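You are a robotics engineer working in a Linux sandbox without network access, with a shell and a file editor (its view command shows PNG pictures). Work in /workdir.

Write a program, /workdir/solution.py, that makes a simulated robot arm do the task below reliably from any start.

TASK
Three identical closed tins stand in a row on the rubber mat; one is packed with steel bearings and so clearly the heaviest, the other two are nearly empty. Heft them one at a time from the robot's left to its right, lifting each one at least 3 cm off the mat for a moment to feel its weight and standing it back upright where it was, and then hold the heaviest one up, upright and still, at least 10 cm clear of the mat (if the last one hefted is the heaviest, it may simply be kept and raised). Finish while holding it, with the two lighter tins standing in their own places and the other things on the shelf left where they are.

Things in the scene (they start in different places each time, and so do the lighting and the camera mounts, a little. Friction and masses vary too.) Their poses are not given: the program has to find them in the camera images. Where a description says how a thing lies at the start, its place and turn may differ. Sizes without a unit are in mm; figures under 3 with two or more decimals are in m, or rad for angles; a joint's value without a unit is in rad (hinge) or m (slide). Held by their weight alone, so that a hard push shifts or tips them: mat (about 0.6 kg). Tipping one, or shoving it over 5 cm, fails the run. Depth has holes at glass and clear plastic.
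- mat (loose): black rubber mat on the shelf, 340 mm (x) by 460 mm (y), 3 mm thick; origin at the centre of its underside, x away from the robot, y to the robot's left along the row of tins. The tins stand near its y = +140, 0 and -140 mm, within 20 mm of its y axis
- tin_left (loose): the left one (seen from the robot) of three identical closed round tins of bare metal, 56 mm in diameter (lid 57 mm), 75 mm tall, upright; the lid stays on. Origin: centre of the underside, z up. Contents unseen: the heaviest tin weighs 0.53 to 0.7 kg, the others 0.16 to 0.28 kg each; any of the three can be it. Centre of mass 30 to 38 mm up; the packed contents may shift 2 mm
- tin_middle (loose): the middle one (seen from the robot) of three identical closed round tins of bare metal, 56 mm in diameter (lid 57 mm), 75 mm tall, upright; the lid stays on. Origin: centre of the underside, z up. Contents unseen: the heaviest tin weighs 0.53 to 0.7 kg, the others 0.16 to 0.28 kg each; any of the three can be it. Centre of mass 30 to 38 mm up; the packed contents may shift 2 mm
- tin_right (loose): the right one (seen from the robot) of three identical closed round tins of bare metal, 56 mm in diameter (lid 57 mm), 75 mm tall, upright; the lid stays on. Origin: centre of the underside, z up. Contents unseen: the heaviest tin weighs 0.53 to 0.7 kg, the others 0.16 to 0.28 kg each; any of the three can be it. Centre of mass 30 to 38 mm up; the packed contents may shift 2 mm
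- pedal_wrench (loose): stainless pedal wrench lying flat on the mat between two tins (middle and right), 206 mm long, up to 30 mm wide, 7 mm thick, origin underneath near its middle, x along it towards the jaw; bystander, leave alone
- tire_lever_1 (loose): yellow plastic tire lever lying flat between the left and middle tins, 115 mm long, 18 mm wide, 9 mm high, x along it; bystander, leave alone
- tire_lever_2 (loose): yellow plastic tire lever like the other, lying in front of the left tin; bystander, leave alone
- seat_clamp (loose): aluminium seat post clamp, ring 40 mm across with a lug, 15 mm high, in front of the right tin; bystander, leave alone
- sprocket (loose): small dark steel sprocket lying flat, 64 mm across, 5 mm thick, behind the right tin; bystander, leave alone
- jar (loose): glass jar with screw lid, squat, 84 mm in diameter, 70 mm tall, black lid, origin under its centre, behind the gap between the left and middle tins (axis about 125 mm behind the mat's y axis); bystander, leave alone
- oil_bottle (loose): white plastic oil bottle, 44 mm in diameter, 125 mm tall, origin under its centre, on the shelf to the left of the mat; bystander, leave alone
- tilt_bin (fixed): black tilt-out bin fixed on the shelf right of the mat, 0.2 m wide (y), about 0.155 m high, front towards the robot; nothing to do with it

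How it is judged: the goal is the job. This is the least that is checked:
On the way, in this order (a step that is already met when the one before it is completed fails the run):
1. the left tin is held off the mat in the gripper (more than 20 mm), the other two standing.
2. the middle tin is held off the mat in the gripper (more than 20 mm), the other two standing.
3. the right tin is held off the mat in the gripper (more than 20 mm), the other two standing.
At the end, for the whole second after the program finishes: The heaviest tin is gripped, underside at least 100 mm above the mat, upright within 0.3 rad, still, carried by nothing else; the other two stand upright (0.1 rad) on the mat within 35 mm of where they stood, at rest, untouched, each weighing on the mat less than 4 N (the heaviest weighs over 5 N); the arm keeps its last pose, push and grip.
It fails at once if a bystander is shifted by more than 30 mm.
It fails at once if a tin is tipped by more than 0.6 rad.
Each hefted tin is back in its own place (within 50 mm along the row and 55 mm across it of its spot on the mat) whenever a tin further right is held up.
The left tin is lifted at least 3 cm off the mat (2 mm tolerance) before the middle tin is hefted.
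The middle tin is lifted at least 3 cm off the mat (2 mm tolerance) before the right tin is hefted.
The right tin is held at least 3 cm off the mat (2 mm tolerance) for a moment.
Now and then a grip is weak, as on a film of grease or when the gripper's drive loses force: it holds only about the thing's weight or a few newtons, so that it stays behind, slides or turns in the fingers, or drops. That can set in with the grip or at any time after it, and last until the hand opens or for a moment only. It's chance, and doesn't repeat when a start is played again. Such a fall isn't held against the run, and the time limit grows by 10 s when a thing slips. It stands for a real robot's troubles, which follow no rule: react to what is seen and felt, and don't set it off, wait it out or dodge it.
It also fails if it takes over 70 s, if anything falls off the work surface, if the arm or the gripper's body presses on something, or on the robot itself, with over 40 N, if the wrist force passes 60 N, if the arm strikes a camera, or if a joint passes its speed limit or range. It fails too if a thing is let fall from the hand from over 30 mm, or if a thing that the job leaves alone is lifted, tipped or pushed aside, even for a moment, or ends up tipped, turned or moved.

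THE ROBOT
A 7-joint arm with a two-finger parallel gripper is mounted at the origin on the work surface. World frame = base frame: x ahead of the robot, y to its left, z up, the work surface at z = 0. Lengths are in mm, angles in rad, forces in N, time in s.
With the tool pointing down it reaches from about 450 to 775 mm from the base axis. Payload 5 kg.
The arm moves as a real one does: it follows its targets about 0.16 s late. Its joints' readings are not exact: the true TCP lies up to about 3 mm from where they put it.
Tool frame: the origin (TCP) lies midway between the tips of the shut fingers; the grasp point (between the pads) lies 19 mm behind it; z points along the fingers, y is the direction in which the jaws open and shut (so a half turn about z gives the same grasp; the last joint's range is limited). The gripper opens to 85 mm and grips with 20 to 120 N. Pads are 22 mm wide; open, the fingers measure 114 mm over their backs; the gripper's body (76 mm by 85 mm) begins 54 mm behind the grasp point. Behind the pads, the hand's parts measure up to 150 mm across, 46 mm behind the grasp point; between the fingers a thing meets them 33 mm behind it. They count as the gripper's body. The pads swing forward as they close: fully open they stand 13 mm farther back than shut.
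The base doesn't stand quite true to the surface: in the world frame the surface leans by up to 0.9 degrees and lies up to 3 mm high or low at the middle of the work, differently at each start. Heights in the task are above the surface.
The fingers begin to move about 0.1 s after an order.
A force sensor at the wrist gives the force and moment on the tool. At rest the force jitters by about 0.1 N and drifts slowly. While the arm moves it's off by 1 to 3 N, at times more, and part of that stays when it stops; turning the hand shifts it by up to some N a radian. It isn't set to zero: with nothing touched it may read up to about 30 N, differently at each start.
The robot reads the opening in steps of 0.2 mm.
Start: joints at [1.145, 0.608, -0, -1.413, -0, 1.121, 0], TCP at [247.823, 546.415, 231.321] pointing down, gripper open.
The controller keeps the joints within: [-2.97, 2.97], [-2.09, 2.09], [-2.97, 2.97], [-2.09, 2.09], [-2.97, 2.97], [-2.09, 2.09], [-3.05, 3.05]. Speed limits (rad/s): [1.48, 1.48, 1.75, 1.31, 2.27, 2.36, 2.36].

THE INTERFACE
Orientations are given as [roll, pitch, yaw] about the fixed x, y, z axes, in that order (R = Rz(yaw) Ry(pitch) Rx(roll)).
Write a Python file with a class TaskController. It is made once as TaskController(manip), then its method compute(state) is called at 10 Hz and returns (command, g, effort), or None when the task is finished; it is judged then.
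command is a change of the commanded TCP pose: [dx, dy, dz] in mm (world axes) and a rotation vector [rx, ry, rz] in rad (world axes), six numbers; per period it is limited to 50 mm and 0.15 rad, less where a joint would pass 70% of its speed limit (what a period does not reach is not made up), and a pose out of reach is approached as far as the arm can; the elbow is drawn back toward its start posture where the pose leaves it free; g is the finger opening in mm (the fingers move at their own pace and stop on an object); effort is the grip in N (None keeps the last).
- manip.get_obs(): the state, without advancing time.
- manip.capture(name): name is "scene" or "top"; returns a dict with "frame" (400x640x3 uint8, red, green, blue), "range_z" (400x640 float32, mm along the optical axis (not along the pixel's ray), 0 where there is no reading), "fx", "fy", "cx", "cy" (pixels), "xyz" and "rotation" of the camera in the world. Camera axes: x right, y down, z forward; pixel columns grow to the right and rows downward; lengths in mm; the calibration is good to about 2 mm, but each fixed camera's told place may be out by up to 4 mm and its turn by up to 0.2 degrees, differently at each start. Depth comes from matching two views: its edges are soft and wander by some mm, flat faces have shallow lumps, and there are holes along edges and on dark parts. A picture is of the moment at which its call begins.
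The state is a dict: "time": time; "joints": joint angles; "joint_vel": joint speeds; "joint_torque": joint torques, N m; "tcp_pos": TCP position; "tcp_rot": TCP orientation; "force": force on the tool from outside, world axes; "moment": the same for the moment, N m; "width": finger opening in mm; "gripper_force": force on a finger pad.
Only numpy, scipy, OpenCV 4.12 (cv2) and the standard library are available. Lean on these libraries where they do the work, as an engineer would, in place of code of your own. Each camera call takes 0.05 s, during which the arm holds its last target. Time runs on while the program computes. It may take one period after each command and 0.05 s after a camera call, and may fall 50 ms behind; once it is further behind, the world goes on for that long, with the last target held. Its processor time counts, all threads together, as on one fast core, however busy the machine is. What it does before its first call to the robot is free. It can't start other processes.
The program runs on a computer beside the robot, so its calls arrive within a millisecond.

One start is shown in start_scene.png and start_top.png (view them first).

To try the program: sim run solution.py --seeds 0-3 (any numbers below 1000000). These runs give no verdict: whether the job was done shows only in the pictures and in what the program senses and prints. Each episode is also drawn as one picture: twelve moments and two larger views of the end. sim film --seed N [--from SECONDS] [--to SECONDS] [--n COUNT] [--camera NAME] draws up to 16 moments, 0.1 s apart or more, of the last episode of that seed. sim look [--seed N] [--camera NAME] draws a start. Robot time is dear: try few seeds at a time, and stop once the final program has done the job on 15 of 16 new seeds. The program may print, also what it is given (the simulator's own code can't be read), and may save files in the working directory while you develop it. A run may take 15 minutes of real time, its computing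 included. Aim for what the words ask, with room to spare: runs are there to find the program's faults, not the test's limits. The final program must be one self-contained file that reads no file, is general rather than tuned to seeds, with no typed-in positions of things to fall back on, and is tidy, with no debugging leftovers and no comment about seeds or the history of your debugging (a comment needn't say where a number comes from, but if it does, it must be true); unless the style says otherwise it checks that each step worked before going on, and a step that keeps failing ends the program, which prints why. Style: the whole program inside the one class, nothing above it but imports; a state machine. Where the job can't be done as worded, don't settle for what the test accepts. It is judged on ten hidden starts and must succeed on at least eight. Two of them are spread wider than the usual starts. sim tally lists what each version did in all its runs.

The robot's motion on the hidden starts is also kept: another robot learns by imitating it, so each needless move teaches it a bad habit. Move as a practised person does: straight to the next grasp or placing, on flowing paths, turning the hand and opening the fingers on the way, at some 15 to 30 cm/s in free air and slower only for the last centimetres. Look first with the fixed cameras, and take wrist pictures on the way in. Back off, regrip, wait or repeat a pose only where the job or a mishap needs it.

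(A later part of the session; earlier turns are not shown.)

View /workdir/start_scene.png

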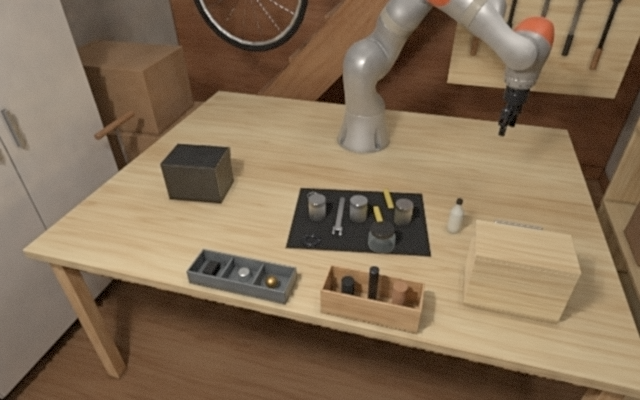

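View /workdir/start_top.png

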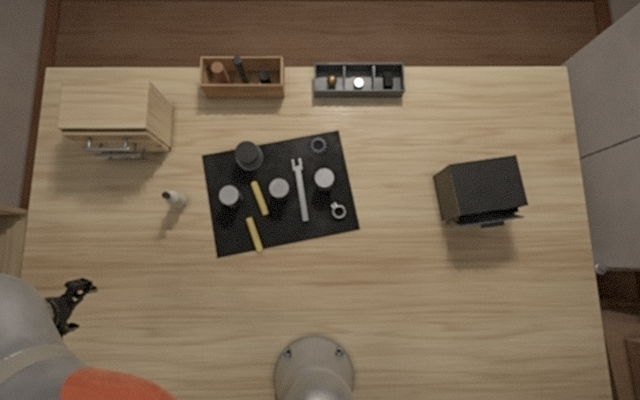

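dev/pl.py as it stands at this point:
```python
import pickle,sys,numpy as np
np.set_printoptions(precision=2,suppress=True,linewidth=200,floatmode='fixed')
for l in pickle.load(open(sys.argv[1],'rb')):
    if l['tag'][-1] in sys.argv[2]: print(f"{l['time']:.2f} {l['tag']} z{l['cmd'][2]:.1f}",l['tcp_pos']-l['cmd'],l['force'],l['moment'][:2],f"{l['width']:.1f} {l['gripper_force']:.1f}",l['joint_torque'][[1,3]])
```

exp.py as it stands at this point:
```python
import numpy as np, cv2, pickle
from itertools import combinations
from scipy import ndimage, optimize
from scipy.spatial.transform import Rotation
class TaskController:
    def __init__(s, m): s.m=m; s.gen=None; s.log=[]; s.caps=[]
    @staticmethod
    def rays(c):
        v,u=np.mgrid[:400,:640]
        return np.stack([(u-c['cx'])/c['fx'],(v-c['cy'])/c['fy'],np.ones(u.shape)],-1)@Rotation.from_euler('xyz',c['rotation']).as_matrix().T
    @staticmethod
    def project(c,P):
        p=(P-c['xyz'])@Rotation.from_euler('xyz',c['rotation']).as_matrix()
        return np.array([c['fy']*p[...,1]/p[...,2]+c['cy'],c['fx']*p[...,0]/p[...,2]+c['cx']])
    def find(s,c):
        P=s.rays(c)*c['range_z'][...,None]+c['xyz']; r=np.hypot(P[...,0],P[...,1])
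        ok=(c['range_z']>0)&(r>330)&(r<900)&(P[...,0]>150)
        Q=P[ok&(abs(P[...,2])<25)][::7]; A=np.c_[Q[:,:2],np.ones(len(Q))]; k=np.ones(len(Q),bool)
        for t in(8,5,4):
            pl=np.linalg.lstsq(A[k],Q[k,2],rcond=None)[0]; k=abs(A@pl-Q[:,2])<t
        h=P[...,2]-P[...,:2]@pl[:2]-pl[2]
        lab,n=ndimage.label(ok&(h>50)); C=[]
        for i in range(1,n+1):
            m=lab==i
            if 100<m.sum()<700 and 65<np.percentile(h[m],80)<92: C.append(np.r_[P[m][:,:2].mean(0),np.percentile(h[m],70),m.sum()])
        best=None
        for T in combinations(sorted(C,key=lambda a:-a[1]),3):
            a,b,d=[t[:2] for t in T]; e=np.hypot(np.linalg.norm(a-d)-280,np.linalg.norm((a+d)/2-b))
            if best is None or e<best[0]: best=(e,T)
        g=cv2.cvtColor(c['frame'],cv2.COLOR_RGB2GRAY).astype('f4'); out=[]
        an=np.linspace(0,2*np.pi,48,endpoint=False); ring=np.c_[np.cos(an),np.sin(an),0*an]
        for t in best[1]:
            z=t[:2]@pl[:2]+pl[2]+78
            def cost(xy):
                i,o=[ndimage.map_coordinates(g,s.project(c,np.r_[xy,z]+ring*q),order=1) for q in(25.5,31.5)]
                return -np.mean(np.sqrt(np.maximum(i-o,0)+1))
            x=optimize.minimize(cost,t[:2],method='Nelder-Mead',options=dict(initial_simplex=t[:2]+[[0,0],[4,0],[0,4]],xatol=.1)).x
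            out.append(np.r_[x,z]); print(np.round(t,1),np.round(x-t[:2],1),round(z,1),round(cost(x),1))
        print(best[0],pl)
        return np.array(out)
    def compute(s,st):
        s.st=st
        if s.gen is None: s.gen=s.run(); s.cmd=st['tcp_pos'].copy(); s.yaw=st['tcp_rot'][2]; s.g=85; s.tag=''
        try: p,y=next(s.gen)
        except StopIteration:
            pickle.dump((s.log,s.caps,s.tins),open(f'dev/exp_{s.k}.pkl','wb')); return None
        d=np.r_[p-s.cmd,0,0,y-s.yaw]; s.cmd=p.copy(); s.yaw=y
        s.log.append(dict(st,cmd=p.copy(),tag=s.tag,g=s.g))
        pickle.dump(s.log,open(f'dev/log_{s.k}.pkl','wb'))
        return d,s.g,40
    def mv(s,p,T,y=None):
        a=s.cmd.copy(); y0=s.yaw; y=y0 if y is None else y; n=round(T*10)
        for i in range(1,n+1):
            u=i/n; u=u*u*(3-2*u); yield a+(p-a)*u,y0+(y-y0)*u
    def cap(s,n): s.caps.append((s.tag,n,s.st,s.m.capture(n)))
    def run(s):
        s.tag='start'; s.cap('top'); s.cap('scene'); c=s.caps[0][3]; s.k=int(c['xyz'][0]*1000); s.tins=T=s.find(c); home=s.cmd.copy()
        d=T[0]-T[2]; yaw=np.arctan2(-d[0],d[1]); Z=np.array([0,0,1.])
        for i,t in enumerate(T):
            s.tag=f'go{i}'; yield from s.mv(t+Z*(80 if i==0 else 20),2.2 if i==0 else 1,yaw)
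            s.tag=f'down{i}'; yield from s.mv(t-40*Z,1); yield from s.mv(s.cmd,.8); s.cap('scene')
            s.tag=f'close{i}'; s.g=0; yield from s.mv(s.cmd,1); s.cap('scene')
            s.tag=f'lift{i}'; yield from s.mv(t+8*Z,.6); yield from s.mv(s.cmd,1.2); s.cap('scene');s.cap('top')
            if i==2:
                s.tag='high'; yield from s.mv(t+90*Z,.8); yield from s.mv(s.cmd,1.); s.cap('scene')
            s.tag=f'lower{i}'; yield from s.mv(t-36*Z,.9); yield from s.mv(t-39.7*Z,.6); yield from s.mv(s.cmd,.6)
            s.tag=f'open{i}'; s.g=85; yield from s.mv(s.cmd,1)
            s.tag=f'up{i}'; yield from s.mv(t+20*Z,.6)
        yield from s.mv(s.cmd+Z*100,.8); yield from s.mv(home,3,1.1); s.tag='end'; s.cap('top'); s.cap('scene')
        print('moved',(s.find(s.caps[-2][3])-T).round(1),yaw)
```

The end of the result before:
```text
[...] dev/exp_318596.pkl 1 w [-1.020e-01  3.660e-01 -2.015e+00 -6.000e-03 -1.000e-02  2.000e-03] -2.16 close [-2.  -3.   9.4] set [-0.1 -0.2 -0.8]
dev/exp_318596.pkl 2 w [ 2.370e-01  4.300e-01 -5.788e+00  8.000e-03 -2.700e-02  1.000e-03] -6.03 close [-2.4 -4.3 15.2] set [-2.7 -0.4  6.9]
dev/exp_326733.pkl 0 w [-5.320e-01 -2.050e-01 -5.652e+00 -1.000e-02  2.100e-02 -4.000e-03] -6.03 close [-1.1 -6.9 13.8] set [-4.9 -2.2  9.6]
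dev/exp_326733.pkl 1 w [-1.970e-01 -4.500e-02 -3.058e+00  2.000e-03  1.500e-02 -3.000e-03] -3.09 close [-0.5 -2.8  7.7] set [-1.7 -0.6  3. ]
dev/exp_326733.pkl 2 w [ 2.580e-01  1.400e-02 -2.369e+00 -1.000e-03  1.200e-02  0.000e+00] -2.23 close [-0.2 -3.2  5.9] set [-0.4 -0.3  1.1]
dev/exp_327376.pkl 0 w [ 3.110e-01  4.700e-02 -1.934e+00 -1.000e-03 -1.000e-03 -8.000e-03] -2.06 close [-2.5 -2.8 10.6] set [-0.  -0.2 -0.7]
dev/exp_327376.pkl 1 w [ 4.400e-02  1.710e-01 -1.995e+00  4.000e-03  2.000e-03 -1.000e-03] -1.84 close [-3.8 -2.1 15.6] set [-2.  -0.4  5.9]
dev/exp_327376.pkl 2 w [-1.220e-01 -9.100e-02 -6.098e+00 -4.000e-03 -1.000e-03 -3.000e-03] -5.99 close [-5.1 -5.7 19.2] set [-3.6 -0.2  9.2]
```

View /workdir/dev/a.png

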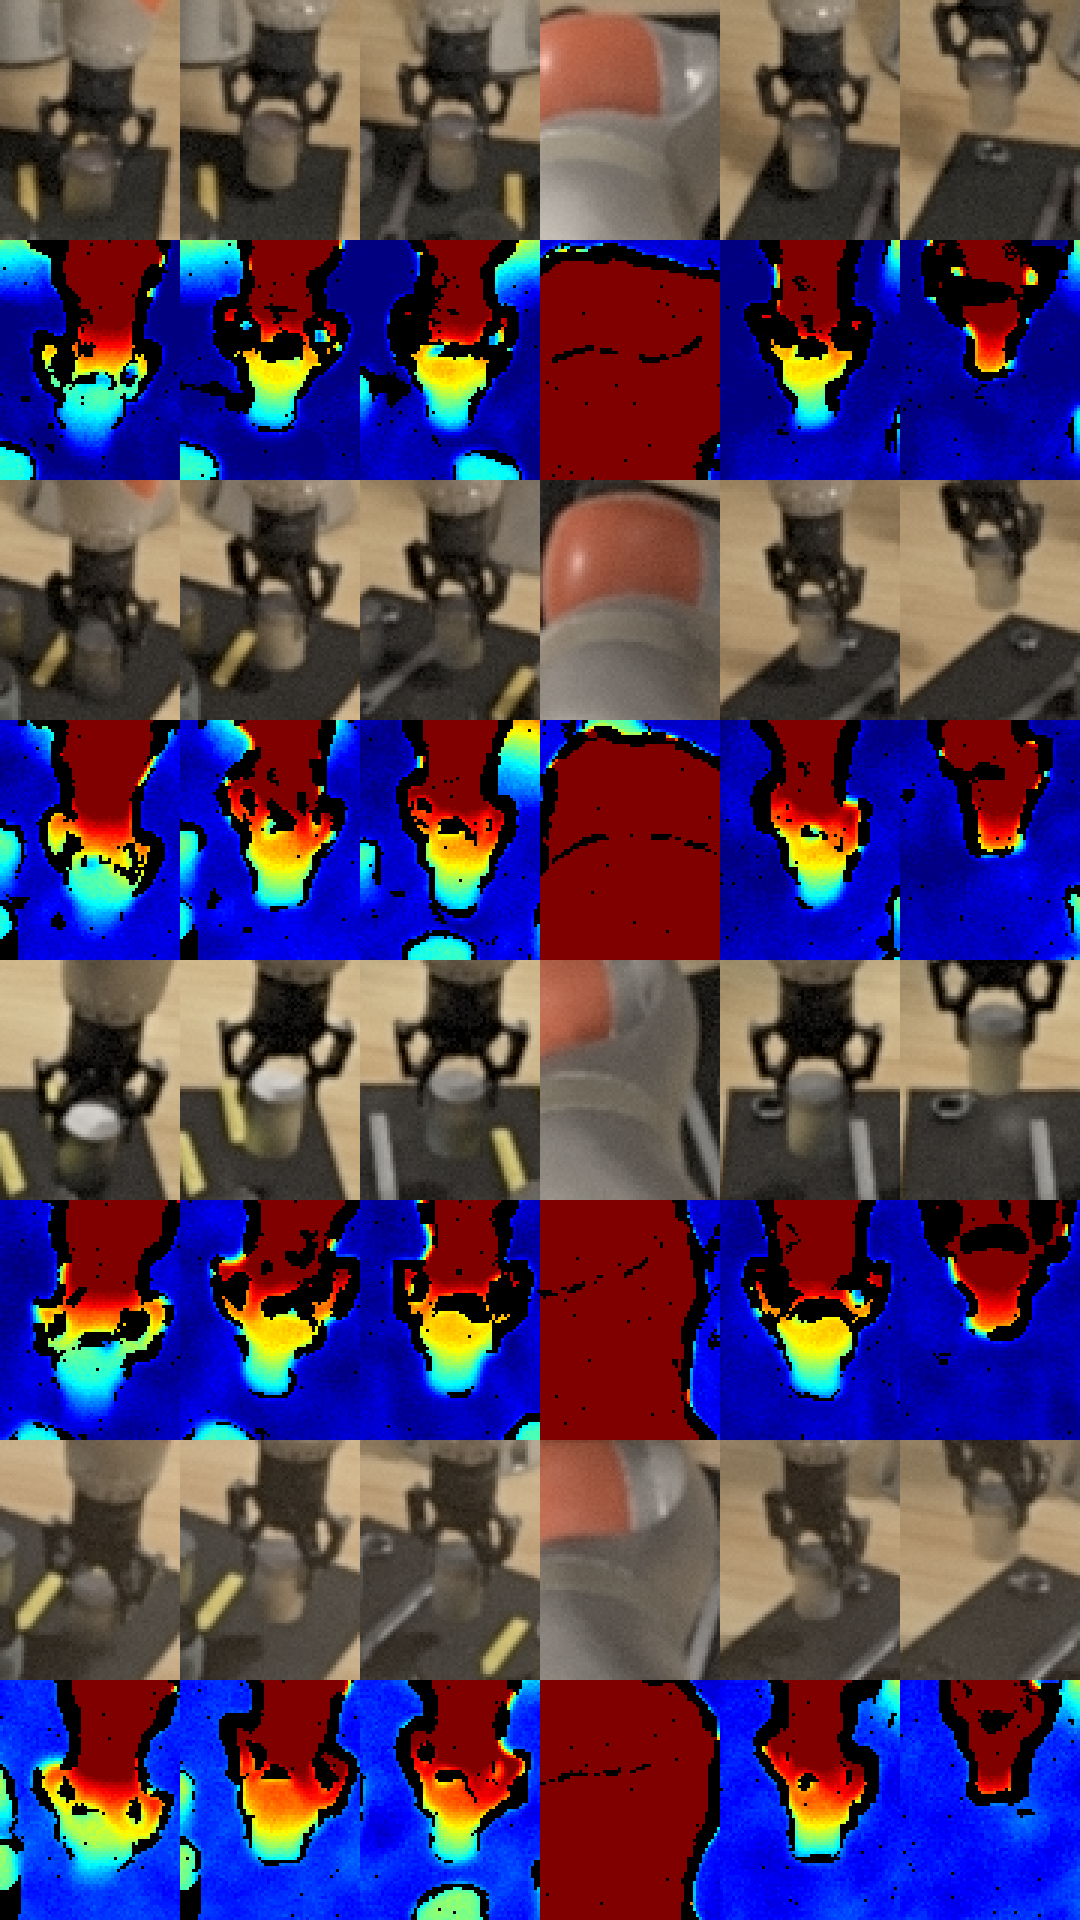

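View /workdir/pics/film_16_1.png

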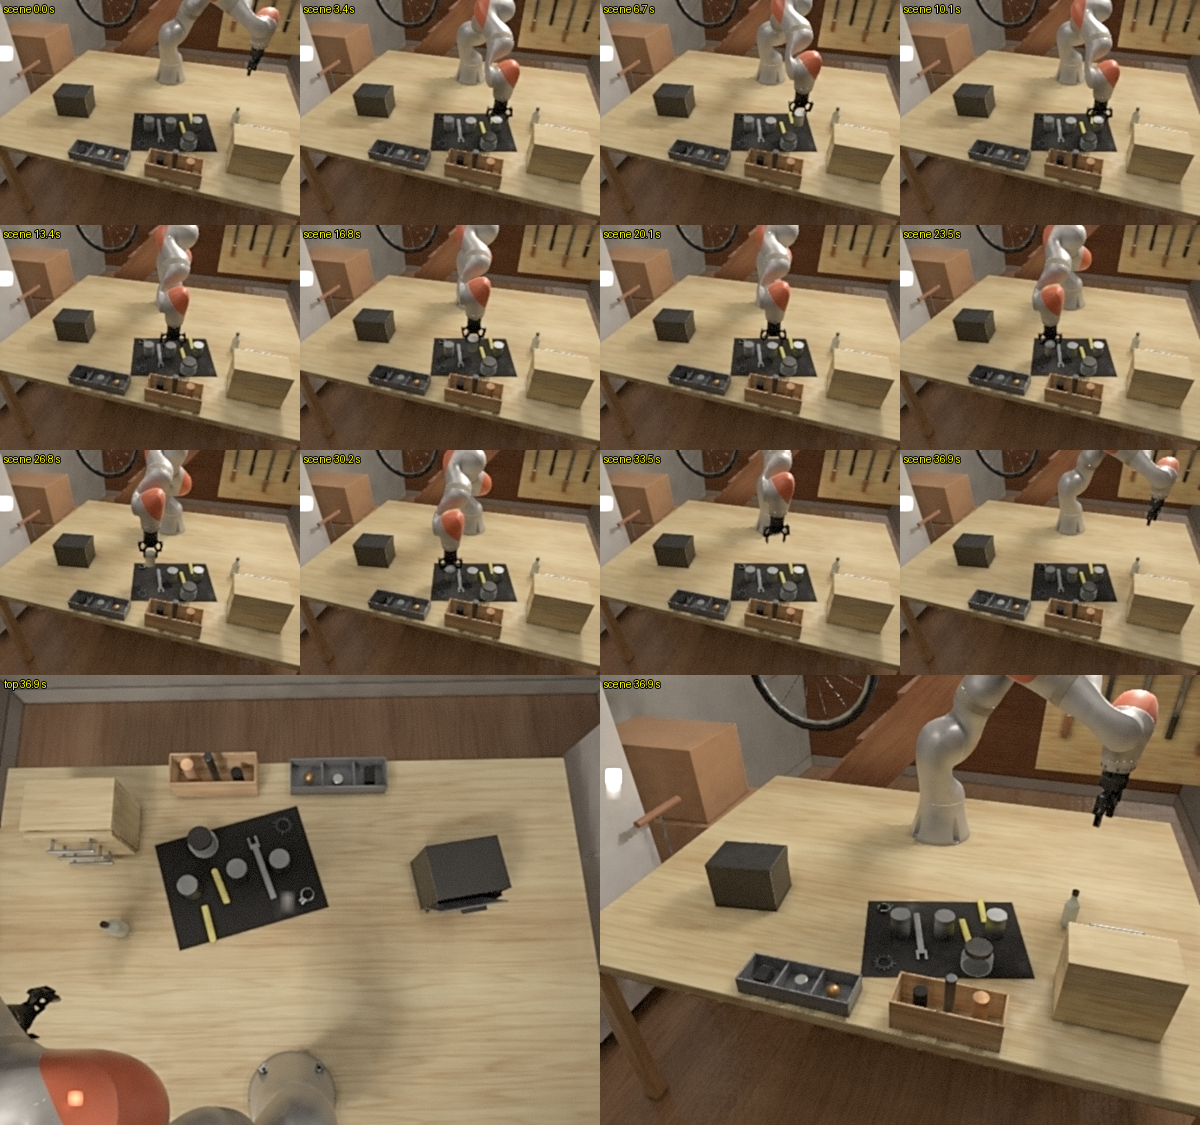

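```bash
cd /workdir; python3 - <<'E'
s=open('exp.py').read()
s=s.replace("s.mv(t-40*Z,1)","s.mv(t-[34,26,18][i]*Z,1)").replace("yield from s.mv(t-36*Z,.9); yield from s.mv(t-39.7*Z,.6)","yield from s.mv(t-[40,36,30][i]*Z,1.2)").replace("return d,s.g,40","return d,s.g,20").replace('dev/log_','dev/log2_').replace('dev/exp_','dev/exp2_')
open('exp2.py','w').write(s)
E
sim run exp2.py --seeds 4-6 | grep -v '^    \['; for f in dev/log2*; do python3 dev/pl.py $f 012 | grep lower | awk '{n[$2]++; if(n[$2]>8&&n[$2]<17)print}' | cut -c1-110; done
```

```text
seed 4: stopped at 8.35 s: the force at the wrist passed 60 N (8.35 s)
  peaks (forces smoothed over 0.04 s; joint_speed as a share of its limit): {'wrist_N': 60.19, 'joint_speed': 0.35}
  printed:
    20.555831657263845 [-0.00939336 -0.00308719  2.29041851]
seed 5: stopped at 17.50 s: the force at the wrist passed 60 N (17.5 s)
  peaks (forces smoothed over 0.04 s; joint_speed as a share of its limit): {'wrist_N': 60.4, 'joint_speed': 0.32}
  printed:
    18.360377125722938 [-1.19674505e-03  1.30306414e-02 -1.66055544e+00]
seed 6: stopped at 17.43 s: the force at the wrist passed 60 N (17.43 s)
  peaks (forces smoothed over 0.04 s; joint_speed as a share of its limit): {'wrist_N': 60.1, 'joint_speed': 0.29}
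  printed:
    18.233261042907532 [-9.93595323e-03 -4.07738591e-04  8.37436034e+00]
seed 4 drawn, picture: /workdir/pics/film_19_4.png
seed 5 drawn, picture: /workdir/pics/film_19_5.png
seed 6 drawn, picture: /workdir/pics/film_19_6.png
3 run
7.90 lower0 z45.1 [-0.03 -0.01 13.39] [ 2.67 -7.20 -3.71] [-0.50 -0.14] 54.9 21.7 [-58.42  17.01]
8.00 lower0 z41.2 [-0.05 -0.02 11.68] [ 2.61 -7.24 -4.25] [-0.51 -0.16] 54.9 21.7 [-59.10  16.87]
8.10 lower0 z38.6 [-0.06 -0.02  9.15] [ 2.06 -7.27 -3.88] [-0.49 -0.14] 54.9 21.7 [-59.83  16.73]
8.20 lower0 z37.6 [-0.08 -0.03  5.80] [ -0.40 -13.81  17.13] [-1.88 -0.05] 54.9 22.9 [-58.83  16.02]
8.30 lower0 z37.6 [ 0.46 -0.73  3.57] [ -3.37 -18.60  42.63] [-2.64  0.98] 54.9 24.3 [-35.66  11.17]
8.40 lower0 z37.6 [ 0.75 -0.74  2.02] [ -3.69 -21.67  47.52] [-3.43  0.80] 54.9 25.5 [-38.04   9.71]
8.50 lower0 z37.6 [ 0.84 -0.78  1.41] [ -3.66 -22.83  50.82] [-3.71  0.96] 54.9 25.2 [-33.06   9.10]
8.60 lower0 z37.6 [ 0.88 -0.71  1.15] [ -1.90 -21.74  45.60] [-3.31  0.61] 54.9 23.8 [-36.16   9.51]
17.10 lower1 z46.9 [-0.04 -0.00 12.28] [ 2.48 -7.52 -3.71] [-0.49 -0.15] 55.3 21.7 [-54.50  15.84]
17.20 lower1 z43.3 [-0.05  0.00 10.71] [ 2.49 -7.50 -4.18] [-0.50 -0.15] 55.3 21.7 [-55.16  15.56]
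17.30 lower1 z40.9 [ 0.02 -0.13  8.56] [ -4.90 -20.54  50.49] [-3.09  1.47] 55.3 26.3 [-33.66   9.06]
17.40 lower1 z40.0 [ 0.66 -0.40  6.35] [ -5.67 -13.90  54.02] [-1.62  1.31] 55.3 28.9 [-28.84   6.93]
7.90 lower0 z42.5 [-0.06 -0.02 13.37] [-6.47  0.96 -4.79] [0.02 0.20] 56.1 21.9 [-60.03  18.00]
8.00 lower0 z38.5 [-0.06 -0.02 11.67] [-7.15  1.27 -4.96] [0.03 0.20] 56.1 21.9 [-60.71  17.73]
8.10 lower0 z35.9 [-0.08 -0.02  9.14] [-7.21 -0.10 -5.38] [0.01 0.20] 56.1 21.9 [-61.51  17.57]
8.20 lower0 z35.0 [-0.08  0.00  5.81] [-11.66   2.82  37.40] [0.06 1.29] 56.1 25.4 [-54.68  14.17]
8.30 lower0 z35.0 [0.48 0.03 3.91] [-18.23  -3.09  58.10] [-1.15  2.52] 56.1 27.8 [-31.30   9.12]
7.90 lower0 z48.5 [-0.04 -0.01 13.39] [-2.86  7.17 -0.57] [0.18 0.12] 54.9 21.6 [-61.31  18.57]
8.00 lower0 z44.6 [-0.05 -0.01 11.68] [-2.55  7.11 -1.26] [0.18 0.13] 54.9 21.6 [-61.99  18.48]
8.10 lower0 z42.0 [-0.06 -0.01  9.16] [-3.18  6.79 -1.10] [0.19 0.13] 54.9 21.6 [-62.72  18.31]
8.20 lower0 z41.0 [-0.07 -0.01  5.80] [-6.03  6.82 26.41] [0.07 0.55] 54.9 22.5 [-59.88  16.56]
8.30 lower0 z41.0 [0.57 0.04 3.74] [-8.12  4.12 42.47] [-0.51  1.04] 54.9 23.0 [-38.76  10.53]
8.40 lower0 z41.0 [ 0.87 -0.03  2.19] [-7.07  2.61 44.77] [-0.65  0.80] 54.9 23.4 [-38.65   9.38]
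8.50 lower0 z41.0 [ 0.99 -0.03  1.59] [-8.39  0.84 52.25] [-1.24  1.09] 54.9 23.9 [-34.59   8.32]
8.60 lower0 z41.0 [ 1.01 -0.04  1.45] [-5.69  2.17 41.70] [-0.82  0.55] 54.9 23.4 [-41.14   9.92]
17.10 lower1 z52.1 [-0.16 -0.01 12.17] [-3.13  7.23 -4.14] [0.20 0.14] 54.9 22.5 [-57.83  17.96]
17.20 lower1 z48.5 [-0.18 -0.01 10.61] [-2.83  7.23 -5.06] [0.20 0.13] 54.9 22.5 [-58.52  17.73]
17.30 lower1 z46.1 [-0.07 -0.08  8.56] [-14.39   3.08  57.80] [-0.66  2.29] 54.9 27.3 [-28.18   8.87]
17.40 lower1 z45.3 [ 0.64 -0.19  6.48] [-12.00   1.88  60.47] [-1.30  1.88] 54.9 29.8 [-28.55   7.57]
```

```bash
cd /workdir; python3 - <<'E'
s=open('exp.py').read()
s=s.replace("            s.tag=f'open{i}'; s.g=85;","""            s.tag=f'ease{i}'; w=s.st['width']
            for dw in (-8,-4,-2,-1.5,-1,-.6,-.3,0,.3,.6,1,1.5) if i==0 else ():
                s.g=w+dw; yield from s.mv(s.cmd,.4); print(dw,round(s.st['width'],1),round(s.st['gripper_force'],1),s.st['force'][2].round(1),end=' | ')
            s.tag=f'open{i}'; s.g=85;""").replace("return d,s.g,40","return d,s.g,25").replace('dev/log_','dev/log3_').replace('dev/exp_','dev/exp3_')
s=s.replace("s.caps.append((s.tag,n,s.st,s.m.capture(n)))","s.caps+=[(s.tag,n,s.st,s.m.capture(n)) for _ in range(3 if n=='scene' and s.tag!='end' else 1)]")
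open('exp3.py','w').write(s)
E
sim run exp3.py --seeds 4-7 | grep -v '^    \['
```

```text
seed 4: stopped at 41.45 s: the program stopped with an error, or used up its computing time (41.45 s)
  peaks (forces smoothed over 0.04 s; joint_speed as a share of its limit): {'wrist_N': 18.75, 'joint_speed': 0.45}
  printed:
    Traceback (most recent call last):
      File "/workdir/exp3.py", line 44, in compute
        try: p,y=next(s.gen)
                 ~~~~^^^^^^^
    StopIteration
    
    During handling of the above exception, another exception occurred:
    
    Traceback (most recent call last):
      File "/workdir/exp3.py", line 46, in compute
        pickle.dump((s.log,s.caps,s.tins),open(f'dev/exp3_{s.k}.pkl','wb')); return None
        ~~~~~~~~~~~^^^^^^^^^^^^^^^^^^^^^^^^^^^^^^^^^^^^^^^^^^^^^^^^^^^^^^^^
    OSError: [Errno 27] File too large
    20.555831657263845 [-0.00939336 -0.00308719  2.29041851]
    -8 56.1 27.5 1.4 | -4 54.3 18.2 -1.2 | -2 54.3 15.3 -0.5 | -1.5 54.5 0.5 -2.7 | -1 55.1 0.2 -2.5 | -0.6 55.5 0.0 -2.0 | -0.3 55.7 0.0 -1.9 | 0 56.1 0.0 -1.9 | 0.3 56.3 0.0 -1.8 | 0.6 56.7 0.0 -1.8 | 1 57.1 0.0 -1.8 | 1.5 57.7 0.0 -2.0 | [535.3 105.   77.7 264. ] [3.5 3.4] 74.9 -7.9
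    16.460063052088223 [-0.0096023  -0.00328646  2.42723868]
    moved [[ 1.5  0.8 -0. ]
     [ 0.3  0.7  0.1]
     [ 1.5  1.   0.1]] -0.27473246281482394
seed 5: stopped at 22.36 s: the force at the wrist passed 60 N (22.36 s)
  peaks (forces smoothed over 0.04 s; joint_speed as a share of its limit): {'wrist_N': 63.17, 'joint_speed': 0.32}
  printed:
    18.360377125722938 [-1.19674505e-03  1.30306414e-02 -1.66055544e+00]
    -8 54.7 26.9 -3.5 | -4 54.7 26.9 -3.6 | -2 54.7 26.9 -3.5 | -1.5 54.7 26.9 -3.5 | -1 54.7 26.9 -3.5 | -0.6 54.7 26.9 -3.5 | -0.3 54.7 26.9 -3.5 | 0 54.7 21.9 -3.5 | 0.3 55.1 12.4 -3.6 | 0.6 55.3 6.6 -3.5 | 1 55.7 1.8 -3.5 | 1.5 56.3 0.3 -1.5 | 
seed 6: stopped at 41.45 s: the program stopped with an error, or used up its computing time (41.45 s)
  peaks (forces smoothed over 0.04 s; joint_speed as a share of its limit): {'wrist_N': 55.09, 'joint_speed': 0.4}
  printed:
    Traceback (most recent call last):
      File "/workdir/exp3.py", line 44, in compute
        try: p,y=next(s.gen)
                 ~~~~^^^^^^^
    StopIteration
    
    During handling of the above exception, another exception occurred:
    
    Traceback (most recent call last):
      File "/workdir/exp3.py", line 46, in compute
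        pickle.dump((s.log,s.caps,s.tins),open(f'dev/exp3_{s.k}.pkl','wb')); return None
        ~~~~~~~~~~~^^^^^^^^^^^^^^^^^^^^^^^^^^^^^^^^^^^^^^^^^^^^^^^^^^^^^^^^
    OSError: [Errno 27] File too large
    18.233261042907532 [-9.93595323e-03 -4.07738591e-04  8.37436034e+00]
    -8 54.7 26.8 -0.9 | -4 54.7 26.8 -0.7 | -2 54.7 26.8 -0.8 | -1.5 54.7 26.8 -0.8 | -1 54.7 26.8 -0.9 | -0.6 54.7 26.8 -0.9 | -0.3 54.7 26.8 -0.8 | 0 54.7 23.5 -0.9 | 0.3 55.1 16.1 -1.0 | 0.6 55.3 9.5 -1.0 | 1 55.7 2.6 -0.9 | 1.5 56.3 0.0 0.9 | [529.1 183.1  75.9 226. ] [4.  5.8] 81.0 -7.4
    16.58246007884074 [-9.28599394e-03 -6.64978751e-04  8.04770489e+00]
    moved [[-0.6  0.1 -0. ]
     [-0.6  0.9  0. ]
     [ 0.2  0.6 -0. ]] -0.1803650297893584
seed 7: stopped at 41.45 s: the program stopped with an error, or used up its computing time (41.45 s)
  peaks (forces smoothed over 0.04 s; joint_speed as a share of its limit): {'wrist_N': 11.67, 'joint_speed': 0.44}
  printed:
    Traceback (most recent call last):
      File "/workdir/exp3.py", line 44, in compute
        try: p,y=next(s.gen)
                 ~~~~^^^^^^^
    StopIteration
    
    During handling of the above exception, another exception occurred:
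    
    Traceback (most recent call last):
      File "/workdir/exp3.py", line 46, in compute
        pickle.dump((s.log,s.caps,s.tins),open(f'dev/exp3_{s.k}.pkl','wb')); return None
        ~~~~~~~~~~~^^^^^^^^^^^^^^^^^^^^^^^^^^^^^^^^^^^^^^^^^^^^^^^^^^^^^^^^
    OSError: [Errno 27] File too large
    20.218044426161544 [ 0.01048445  0.01105158 -7.13826516]
    -8 55.9 27.1 -0.1 | -4 55.9 27.1 -0.0 | -2 55.9 27.1 -0.2 | -1.5 55.9 27.1 -0.1 | -1 55.9 27.1 -0.3 | -0.6 55.9 27.1 -0.3 | -0.3 55.9 27.1 -0.3 | 0 55.9 21.1 -1.5 | 0.3 56.3 11.4 -1.8 | 0.6 56.5 4.3 -1.8 | 1 56.9 0.3 0.0 | 1.5 57.5 0.0 0.5 | [585.   89.9  77.9 275. ] [2.3 2.1] 78.2 -9.1
    23.799356860399808 [ 0.01150059  0.01127346 -7.57608922]
    moved [[-0.1  0.   0.2]
     [-0.   0.3  0.2]
     [ 0.  -0.3  0.1]] -0.18618536539645134
seed 4 drawn, picture: /workdir/pics/film_23_4.png
seed 5 drawn, picture: /workdir/pics/film_23_5.png
seed 6 drawn, picture: /workdir/pics/film_23_6.png
seed 7 drawn, picture: /workdir/pics/film_23_7.png
4 run
```

```bash
cd /workdir; rm dev/exp3_*; python3 dev/pl.py dev/log3_321283.pkl 1 | grep -E 'close|lift|lower' | cut -c1-95; echo;  python3 dev/pl.py dev/log3_361577.pkl 12 | grep -E 'close|lift|lower|high' | cut -c1-95 | awk 'NR%2'; echo;  python3 dev/pl.py dev/log3_323162.pkl 0 | grep -E 'ease' | cut -c1-95 | head -18
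```

```text
18.80 close1 z36.0 [0.00 0.00 0.00] [ 1.86 -7.60 -1.28] [-0.51 -0.14] 85.0 0.0 [-54.41  14.20]
19.05 close1 z36.0 [ 0.00 -0.01  0.00] [ 1.98 -7.60 -1.35] [-0.52 -0.15] 85.0 0.0 [-54.44  14.1
19.15 close1 z36.0 [ 0.00 -0.00  0.00] [ 1.95 -7.58 -1.26] [-0.51 -0.14] 72.8 0.0 [-54.41  14.1
19.25 close1 z36.0 [ 0.01 -0.01  0.00] [  0.82 -14.03   4.87] [-1.94 -0.03] 58.5 3.3 [-53.77  1
19.35 close1 z36.0 [ 0.11 -0.14  0.19] [  0.47 -10.10   8.75] [-0.88  0.19] 55.5 24.4 [-49.85  
19.45 close1 z36.0 [ 0.11 -0.15  0.19] [  0.41 -10.01   8.80] [-0.87  0.19] 55.5 24.4 [-49.95  
19.55 close1 z36.0 [ 0.10 -0.03  0.06] [ 2.56 -8.25  0.40] [-0.55 -0.23] 54.7 19.7 [-53.55  13.
19.65 close1 z36.0 [ 0.04 -0.05  0.02] [ 2.50 -8.31 -1.27] [-0.63 -0.22] 55.1 11.1 [-54.34  14.
19.75 close1 z36.0 [ 0.04 -0.04  0.01] [ 2.63 -8.36 -1.17] [-0.62 -0.22] 55.1 10.8 [-54.26  14.
19.85 close1 z36.0 [ 0.04 -0.04  0.01] [ 2.54 -8.37 -1.21] [-0.62 -0.21] 55.1 10.8 [-54.27  13.
19.95 lift1 z39.6 [ 0.04 -0.05 -3.55] [ 2.59 -8.42 -1.18] [-0.62 -0.21] 55.1 10.8 [-54.27  13.9
20.20 lift1 z48.5 [ -0.04  -0.04 -12.07] [ 2.22 -8.14 -2.71] [-0.59 -0.17] 55.1 10.9 [-58.23  1
20.30 lift1 z60.0 [ -0.12  -0.03 -20.94] [ 1.92 -7.80 -3.51] [-0.60 -0.14] 55.3 10.6 [-61.05  1
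20.40 lift1 z71.6 [ -0.10  -0.03 -25.95] [ 2.48 -7.95 -3.15] [-0.62 -0.15] 55.3 10.1 [-59.44  1
20.50 lift1 z80.5 [ -0.01  -0.04 -25.22] [ 2.59 -7.73 -2.39] [-0.63 -0.17] 55.3 9.2 [-55.71  15
20.60 lift1 z84.0 [  0.08  -0.04 -18.13] [ 2.27 -7.82 -1.90] [-0.64 -0.15] 55.3 8.1 [-51.51  15
20.70 lift1 z84.0 [ 0.15 -0.03 -8.92] [ 2.12 -7.39 -1.00] [-0.08 -0.19] 53.9 1.3 [-47.45  15.59
20.80 lift1 z84.0 [ 0.18  0.05 -3.26] [ 1.62 -6.88 -0.91] [-0.34 -0.16] 38.6 0.4 [-46.70  15.48
20.90 lift1 z84.0 [ 0.24  0.17 -0.93] [ 1.60 -3.31 12.40] [ 0.54 -0.18] 22.7 13.1 [-46.32  14.1
21.00 lift1 z84.0 [0.53 0.29 0.09] [ 2.54 -4.21 13.71] [ 0.07 -0.18] 18.3 22.0 [-42.95  12.08]
21.10 lift1 z84.0 [0.46 0.23 0.28] [ 2.32 -4.57 12.46] [-0.01 -0.18] 17.9 21.8 [-44.84  12.70]
21.20 lift1 z84.0 [0.42 0.21 0.32] [ 2.42 -4.87 11.70] [-0.03 -0.18] 17.9 21.6 [-45.41  12.95]
21.30 lift1 z84.0 [0.41 0.21 0.33] [ 2.42 -4.82 11.47] [-0.04 -0.18] 17.9 21.5 [-45.56  12.98]
21.40 lift1 z84.0 [0.40 0.20 0.33] [ 2.38 -4.81 11.41] [-0.04 -0.18] 17.9 21.5 [-45.60  13.07]
21.50 lift1 z84.0 [0.40 0.20 0.34] [ 2.36 -4.81 11.46] [-0.05 -0.18] 17.9 21.5 [-45.53  13.09]
21.60 lift1 z84.0 [0.40 0.19 0.33] [ 2.29 -4.87 11.56] [-0.06 -0.19] 17.9 21.4 [-45.48  13.07]
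21.70 lift1 z84.0 [0.40 0.20 0.33] [ 2.37 -4.90 11.46] [-0.06 -0.18] 17.9 21.5 [-45.54  13.04]
21.80 lift1 z84.0 [0.40 0.20 0.33] [ 2.44 -4.83 11.52] [-0.05 -0.18] 17.9 21.4 [-45.67  13.01]
21.90 lower1 z82.5 [0.40 0.19 1.85] [ 2.41 -4.87 11.42] [-0.05 -0.20] 17.9 21.4 [-45.64  13.06]
22.20 lower1 z78.5 [0.47 0.22 5.75] [ 2.55 -3.80 15.63] [ 0.18 -0.19] 17.9 23.3 [-42.60  12.04]
22.30 lower1 z72.6 [ 0.92  0.51 10.80] [ 2.11  3.96 42.70] [ 1.70 -0.12] 17.9 36.4 [-28.62   5.

18.80 close1 z41.3 [-0.00 -0.00 -0.00] [-2.85  7.43  1.22] [0.19 0.11] 85.0 0.0 [-55.82  15.38]
19.15 close1 z41.3 [-0.01  0.00 -0.01] [-2.89  7.43  1.27] [0.18 0.12] 72.8 0.0 [-55.81  15.39]
19.35 close1 z41.3 [-0.02 -0.25  0.12] [-4.95  3.44  8.93] [-0.60  0.55] 55.1 25.1 [-52.59  15.
19.55 close1 z41.3 [-0.02 -0.26  0.12] [-4.91  3.62  8.83] [-0.57  0.55] 55.1 25.1 [-52.73  15.
19.75 close1 z41.3 [-0.01 -0.25  0.12] [-4.93  3.63  8.94] [-0.57  0.55] 55.1 25.1 [-52.76  15.
19.95 lift1 z44.8 [-0.01 -0.25 -3.43] [-4.90  3.59  8.81] [-0.58  0.55] 55.1 25.1 [-52.75  15.1
20.30 lift1 z65.3 [ -0.20   0.00 -21.01] [-3.05  6.97 -6.94] [0.20 0.14] 54.7 27.7 [-65.69  17.
20.50 lift1 z85.7 [ -0.18  -0.01 -25.36] [-3.11  7.70 -4.92] [0.18 0.13] 54.7 27.7 [-59.83  17.
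20.70 lift1 z89.3 [-0.02  0.00 -9.06] [-3.00  7.09 -3.79] [0.20 0.12] 54.7 27.7 [-51.61  17.84]
20.90 lift1 z89.3 [-0.09 -0.00 -1.18] [-2.90  7.37 -4.47] [0.20 0.13] 54.7 27.7 [-54.54  18.60]
21.10 lift1 z89.3 [-0.18 -0.01 -0.27] [-2.77  7.10 -4.95] [0.19 0.13] 54.7 27.7 [-56.41  18.92]
21.30 lift1 z89.3 [-0.19 -0.02 -0.18] [-2.81  7.25 -5.11] [0.19 0.13] 54.7 27.7 [-56.51  18.87]
21.50 lift1 z89.3 [-0.20 -0.02 -0.17] [-2.94  7.23 -5.02] [0.21 0.13] 54.7 27.7 [-56.60  18.96]
21.70 lift1 z89.3 [-0.19 -0.01 -0.17] [-2.93  7.19 -5.04] [0.19 0.13] 54.7 27.7 [-56.53  18.92]
21.90 lower1 z87.8 [-0.20 -0.02  1.34] [-2.85  7.27 -5.03] [0.19 0.12] 54.7 27.7 [-56.60  18.92
22.30 lower1 z77.9 [-0.14 -0.00  9.91] [-3.16  7.40 -4.50] [0.20 0.13] 54.7 27.7 [-53.83  18.54
22.50 lower1 z63.6 [-0.11 -0.01 16.30] [-2.85  7.28 -4.77] [0.19 0.14] 54.7 27.7 [-54.93  18.37
22.70 lower1 z50.8 [-0.14 -0.00 16.05] [-3.38  8.12 -5.19] [0.20 0.13] 54.7 27.7 [-57.43  18.07
22.90 lower1 z45.3 [-0.19 -0.01  8.66] [-2.71  7.93 -5.09] [0.19 0.14] 54.7 27.7 [-60.17  17.55
23.10 lower1 z44.3 [-0.25 -0.01  2.27] [-2.94  7.24 -5.21] [0.19 0.14] 54.7 27.7 [-61.08  17.24
23.30 lower1 z42.5 [-0.19 -0.02  1.99] [-3.02  7.27 -4.82] [0.18 0.14] 54.7 27.7 [-58.62  17.00
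23.50 lower1 z41.6 [0.02 0.15 1.61] [-8.28  9.39 23.31] [0.35 1.09] 54.7 28.4 [-46.00  13.43]
23.70 lower1 z41.6 [0.29 0.20 1.16] [-15.26   8.71  53.23] [0.17 2.34] 54.7 29.0 [-32.67  10.70
23.90 lower1 z41.6 [0.35 0.31 0.98] [-14.53   9.97  50.35] [0.77 2.14] 54.7 29.0 [-33.60  10.82
24.10 lower1 z41.6 [0.36 0.31 0.97] [-14.68   9.98  50.78] [0.77 2.17] 54.7 29.0 [-33.46  10.91
28.85 close2 z41.6 [-0.00  0.01  0.00] [-2.79  7.28  1.03] [0.19 0.11] 85.0 0.0 [-53.50  14.58]
29.05 close2 z41.6 [-0.01  0.01 -0.01] [-3.27  6.04  4.44] [-0.61  0.26] 58.5 2.2 [-53.44  14.5
29.25 close2 z41.6 [ 0.05 -0.07  0.19] [-5.35  6.50 12.16] [-0.02  0.62] 56.3 24.2 [-48.70  13.
29.45 close2 z41.6 [ 0.05 -0.08  0.19] [-5.33  6.59 12.11] [-0.02  0.63] 56.3 24.2 [-48.70  13.
29.65 close2 z41.6 [ 0.05 -0.08  0.19] [-5.25  6.56 12.06] [-0.02  0.62] 56.3 24.2 [-48.72  13.
30.00 lift2 z54.1 [ -0.03  -0.06 -11.97] [-2.83  7.35 -1.69] [0.19 0.13] 56.3 27.0 [-58.39  15.
30.20 lift2 z77.2 [ -0.13   0.03 -25.98] [-3.40  7.74 -2.32] [0.21 0.11] 56.3 27.1 [-59.10  15.
30.40 lift2 z89.6 [  0.04   0.01 -18.16] [-3.35  7.15 -0.56] [0.20 0.12] 56.3 27.1 [-51.20  16.
30.60 lift2 z89.6 [ 0.09 -0.02 -3.32] [-3.04  7.25 -0.72] [0.20 0.11] 56.3 27.1 [-46.83  16.49]
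30.80 lift2 z89.6 [-0.03  0.01 -0.37] [-2.71  7.40 -1.24] [0.20 0.12] 56.3 27.1 [-51.40  17.18]
31.00 lift2 z89.6 [-0.07  0.01 -0.08] [-2.75  7.44 -1.08] [0.19 0.11] 56.3 27.1 [-51.93  17.23]
31.20 lift2 z89.6 [-0.07  0.01 -0.06] [-2.77  7.40 -1.15] [0.20 0.11] 56.3 27.1 [-51.95  17.17]
31.40 lift2 z89.6 [-0.07  0.02 -0.06] [-2.74  7.46 -1.14] [0.20 0.12] 56.3 27.1 [-51.99  17.23]
31.60 lift2 z89.6 [-0.07  0.01 -0.06] [-2.78  7.44 -1.17] [0.20 0.12] 56.3 27.1 [-52.07  17.19]
33.95 lower2 z155.7 [-0.02 -0.00 15.37] [-2.67  7.40 -0.43] [0.20 0.12] 56.3 27.1 [-44.63  19.9
34.15 lower2 z119.1 [ 0.11 -0.02 39.94] [-2.65  7.33 -0.07] [0.20 0.10] 56.3 27.1 [-40.89  19.0
34.35 lower2 z78.3 [ 0.35 -0.06 49.23] [-2.65  7.20 -0.68] [0.20 0.13] 56.3 27.1 [-46.18  18.79
34.55 lower2 z49.9 [ 0.34 -0.05 38.36] [-2.43  8.52 -1.99] [0.20 0.12] 56.3 27.1 [-53.90  18.10
34.75 lower2 z45.3 [-0.02  0.01 12.15] [-2.58  7.34 -2.59] [0.20 0.13] 56.3 27.1 [-62.34  16.68
34.95 lower2 z43.8 [-0.13  0.03  2.92] [-2.94  7.54 -1.69] [0.20 0.11] 56.3 27.1 [-56.65  15.43
35.15 lower2 z42.2 [-0.07  0.02  2.01] [-2.70  7.47 -1.13] [0.19 0.12] 56.3 27.1 [-54.53  15.17
35.35 lower2 z41.9 [-0.08  0.02  0.65] [-2.79  7.44 -1.22] [0.20 0.11] 56.3 27.1 [-54.91  15.07
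35.55 lower2 z41.9 [-0.07  0.02  0.04] [-3.15  7.74  0.86] [0.22 0.19] 56.3 27.2 [-53.80  14.83
35.75 lower2 z41.9 [-0.05  0.02  0.02] [-3.71  7.89  2.62] [0.22 0.30] 56.3 27.3 [-52.84  14.77

9.60 ease0 z35.3 [-0.04 -0.02  0.06] [-8.22  0.01  1.38] [-0.17  0.50] 56.1 27.5 [-58.01  16.35
9.70 ease0 z35.3 [-0.05 -0.02  0.05] [-8.20  0.02  1.37] [-0.17  0.50] 56.1 27.5 [-58.04  16.40
9.80 ease0 z35.3 [-0.04 -0.01  0.05] [-8.22 -0.02  1.36] [-0.18  0.50] 56.1 27.5 [-58.05  16.42
9.90 ease0 z35.3 [-0.05 -0.01  0.04] [-8.28 -0.14  1.27] [-0.18  0.50] 56.1 27.5 [-58.09  16.44
10.00 ease0 z35.3 [-0.04 -0.02  0.06] [-8.27 -0.12  1.38] [-0.18  0.50] 56.1 27.5 [-58.08  16.4
10.10 ease0 z35.3 [-0.04 -0.03  0.05] [-8.13 -0.04  1.32] [-0.18  0.50] 56.1 27.5 [-58.02  16.3
10.20 ease0 z35.3 [-0.04 -0.03  0.05] [-8.19 -0.02  1.22] [-0.19  0.50] 56.1 27.5 [-58.10  16.3
10.30 ease0 z35.3 [-0.05 -0.03  0.05] [-8.21 -0.06  1.28] [-0.18  0.50] 56.1 27.5 [-58.08  16.3
10.40 ease0 z35.3 [-0.02 -0.03  0.01] [-7.54  0.12 -1.22] [-0.13  0.31] 54.3 18.2 [-59.16  16.3
10.50 ease0 z35.3 [-0.03 -0.01 -0.01] [-7.31  0.09 -2.08] [-0.04  0.23] 54.5 2.2 [-59.51  16.56
10.60 ease0 z35.3 [-0.02 -0.01  0.02] [-7.55  0.04 -0.47] [-0.12  0.34] 54.3 15.3 [-58.81  16.3
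10.70 ease0 z35.3 [-0.02 -0.02  0.02] [-7.59  0.10 -0.53] [-0.12  0.35] 54.3 15.3 [-58.87  16.4
10.80 ease0 z35.3 [-0.01 -0.02  0.03] [-7.58  0.00 -0.54] [-0.12  0.33] 54.3 15.3 [-58.84  16.4
10.90 ease0 z35.3 [-0.02 -0.02  0.02] [-7.69  0.08 -0.54] [-0.12  0.33] 54.3 15.3 [-58.75  16.4
11.00 ease0 z35.3 [-0.02  0.01 -0.02] [-7.00  0.49 -2.67] [0.02 0.21] 54.5 0.5 [-59.78  16.53]
11.10 ease0 z35.3 [-0.02  0.02 -0.02] [-7.12  0.51 -2.60] [0.04 0.21] 54.5 0.5 [-59.80  16.56]
11.20 ease0 z35.3 [-0.02  0.02 -0.02] [-7.07  0.50 -2.68] [0.03 0.21] 54.5 0.5 [-59.77  16.57]
11.30 ease0 z35.3 [-0.03  0.01 -0.02] [-7.16  0.49 -2.68] [0.02 0.22] 54.5 0.5 [-59.84  16.60]
```

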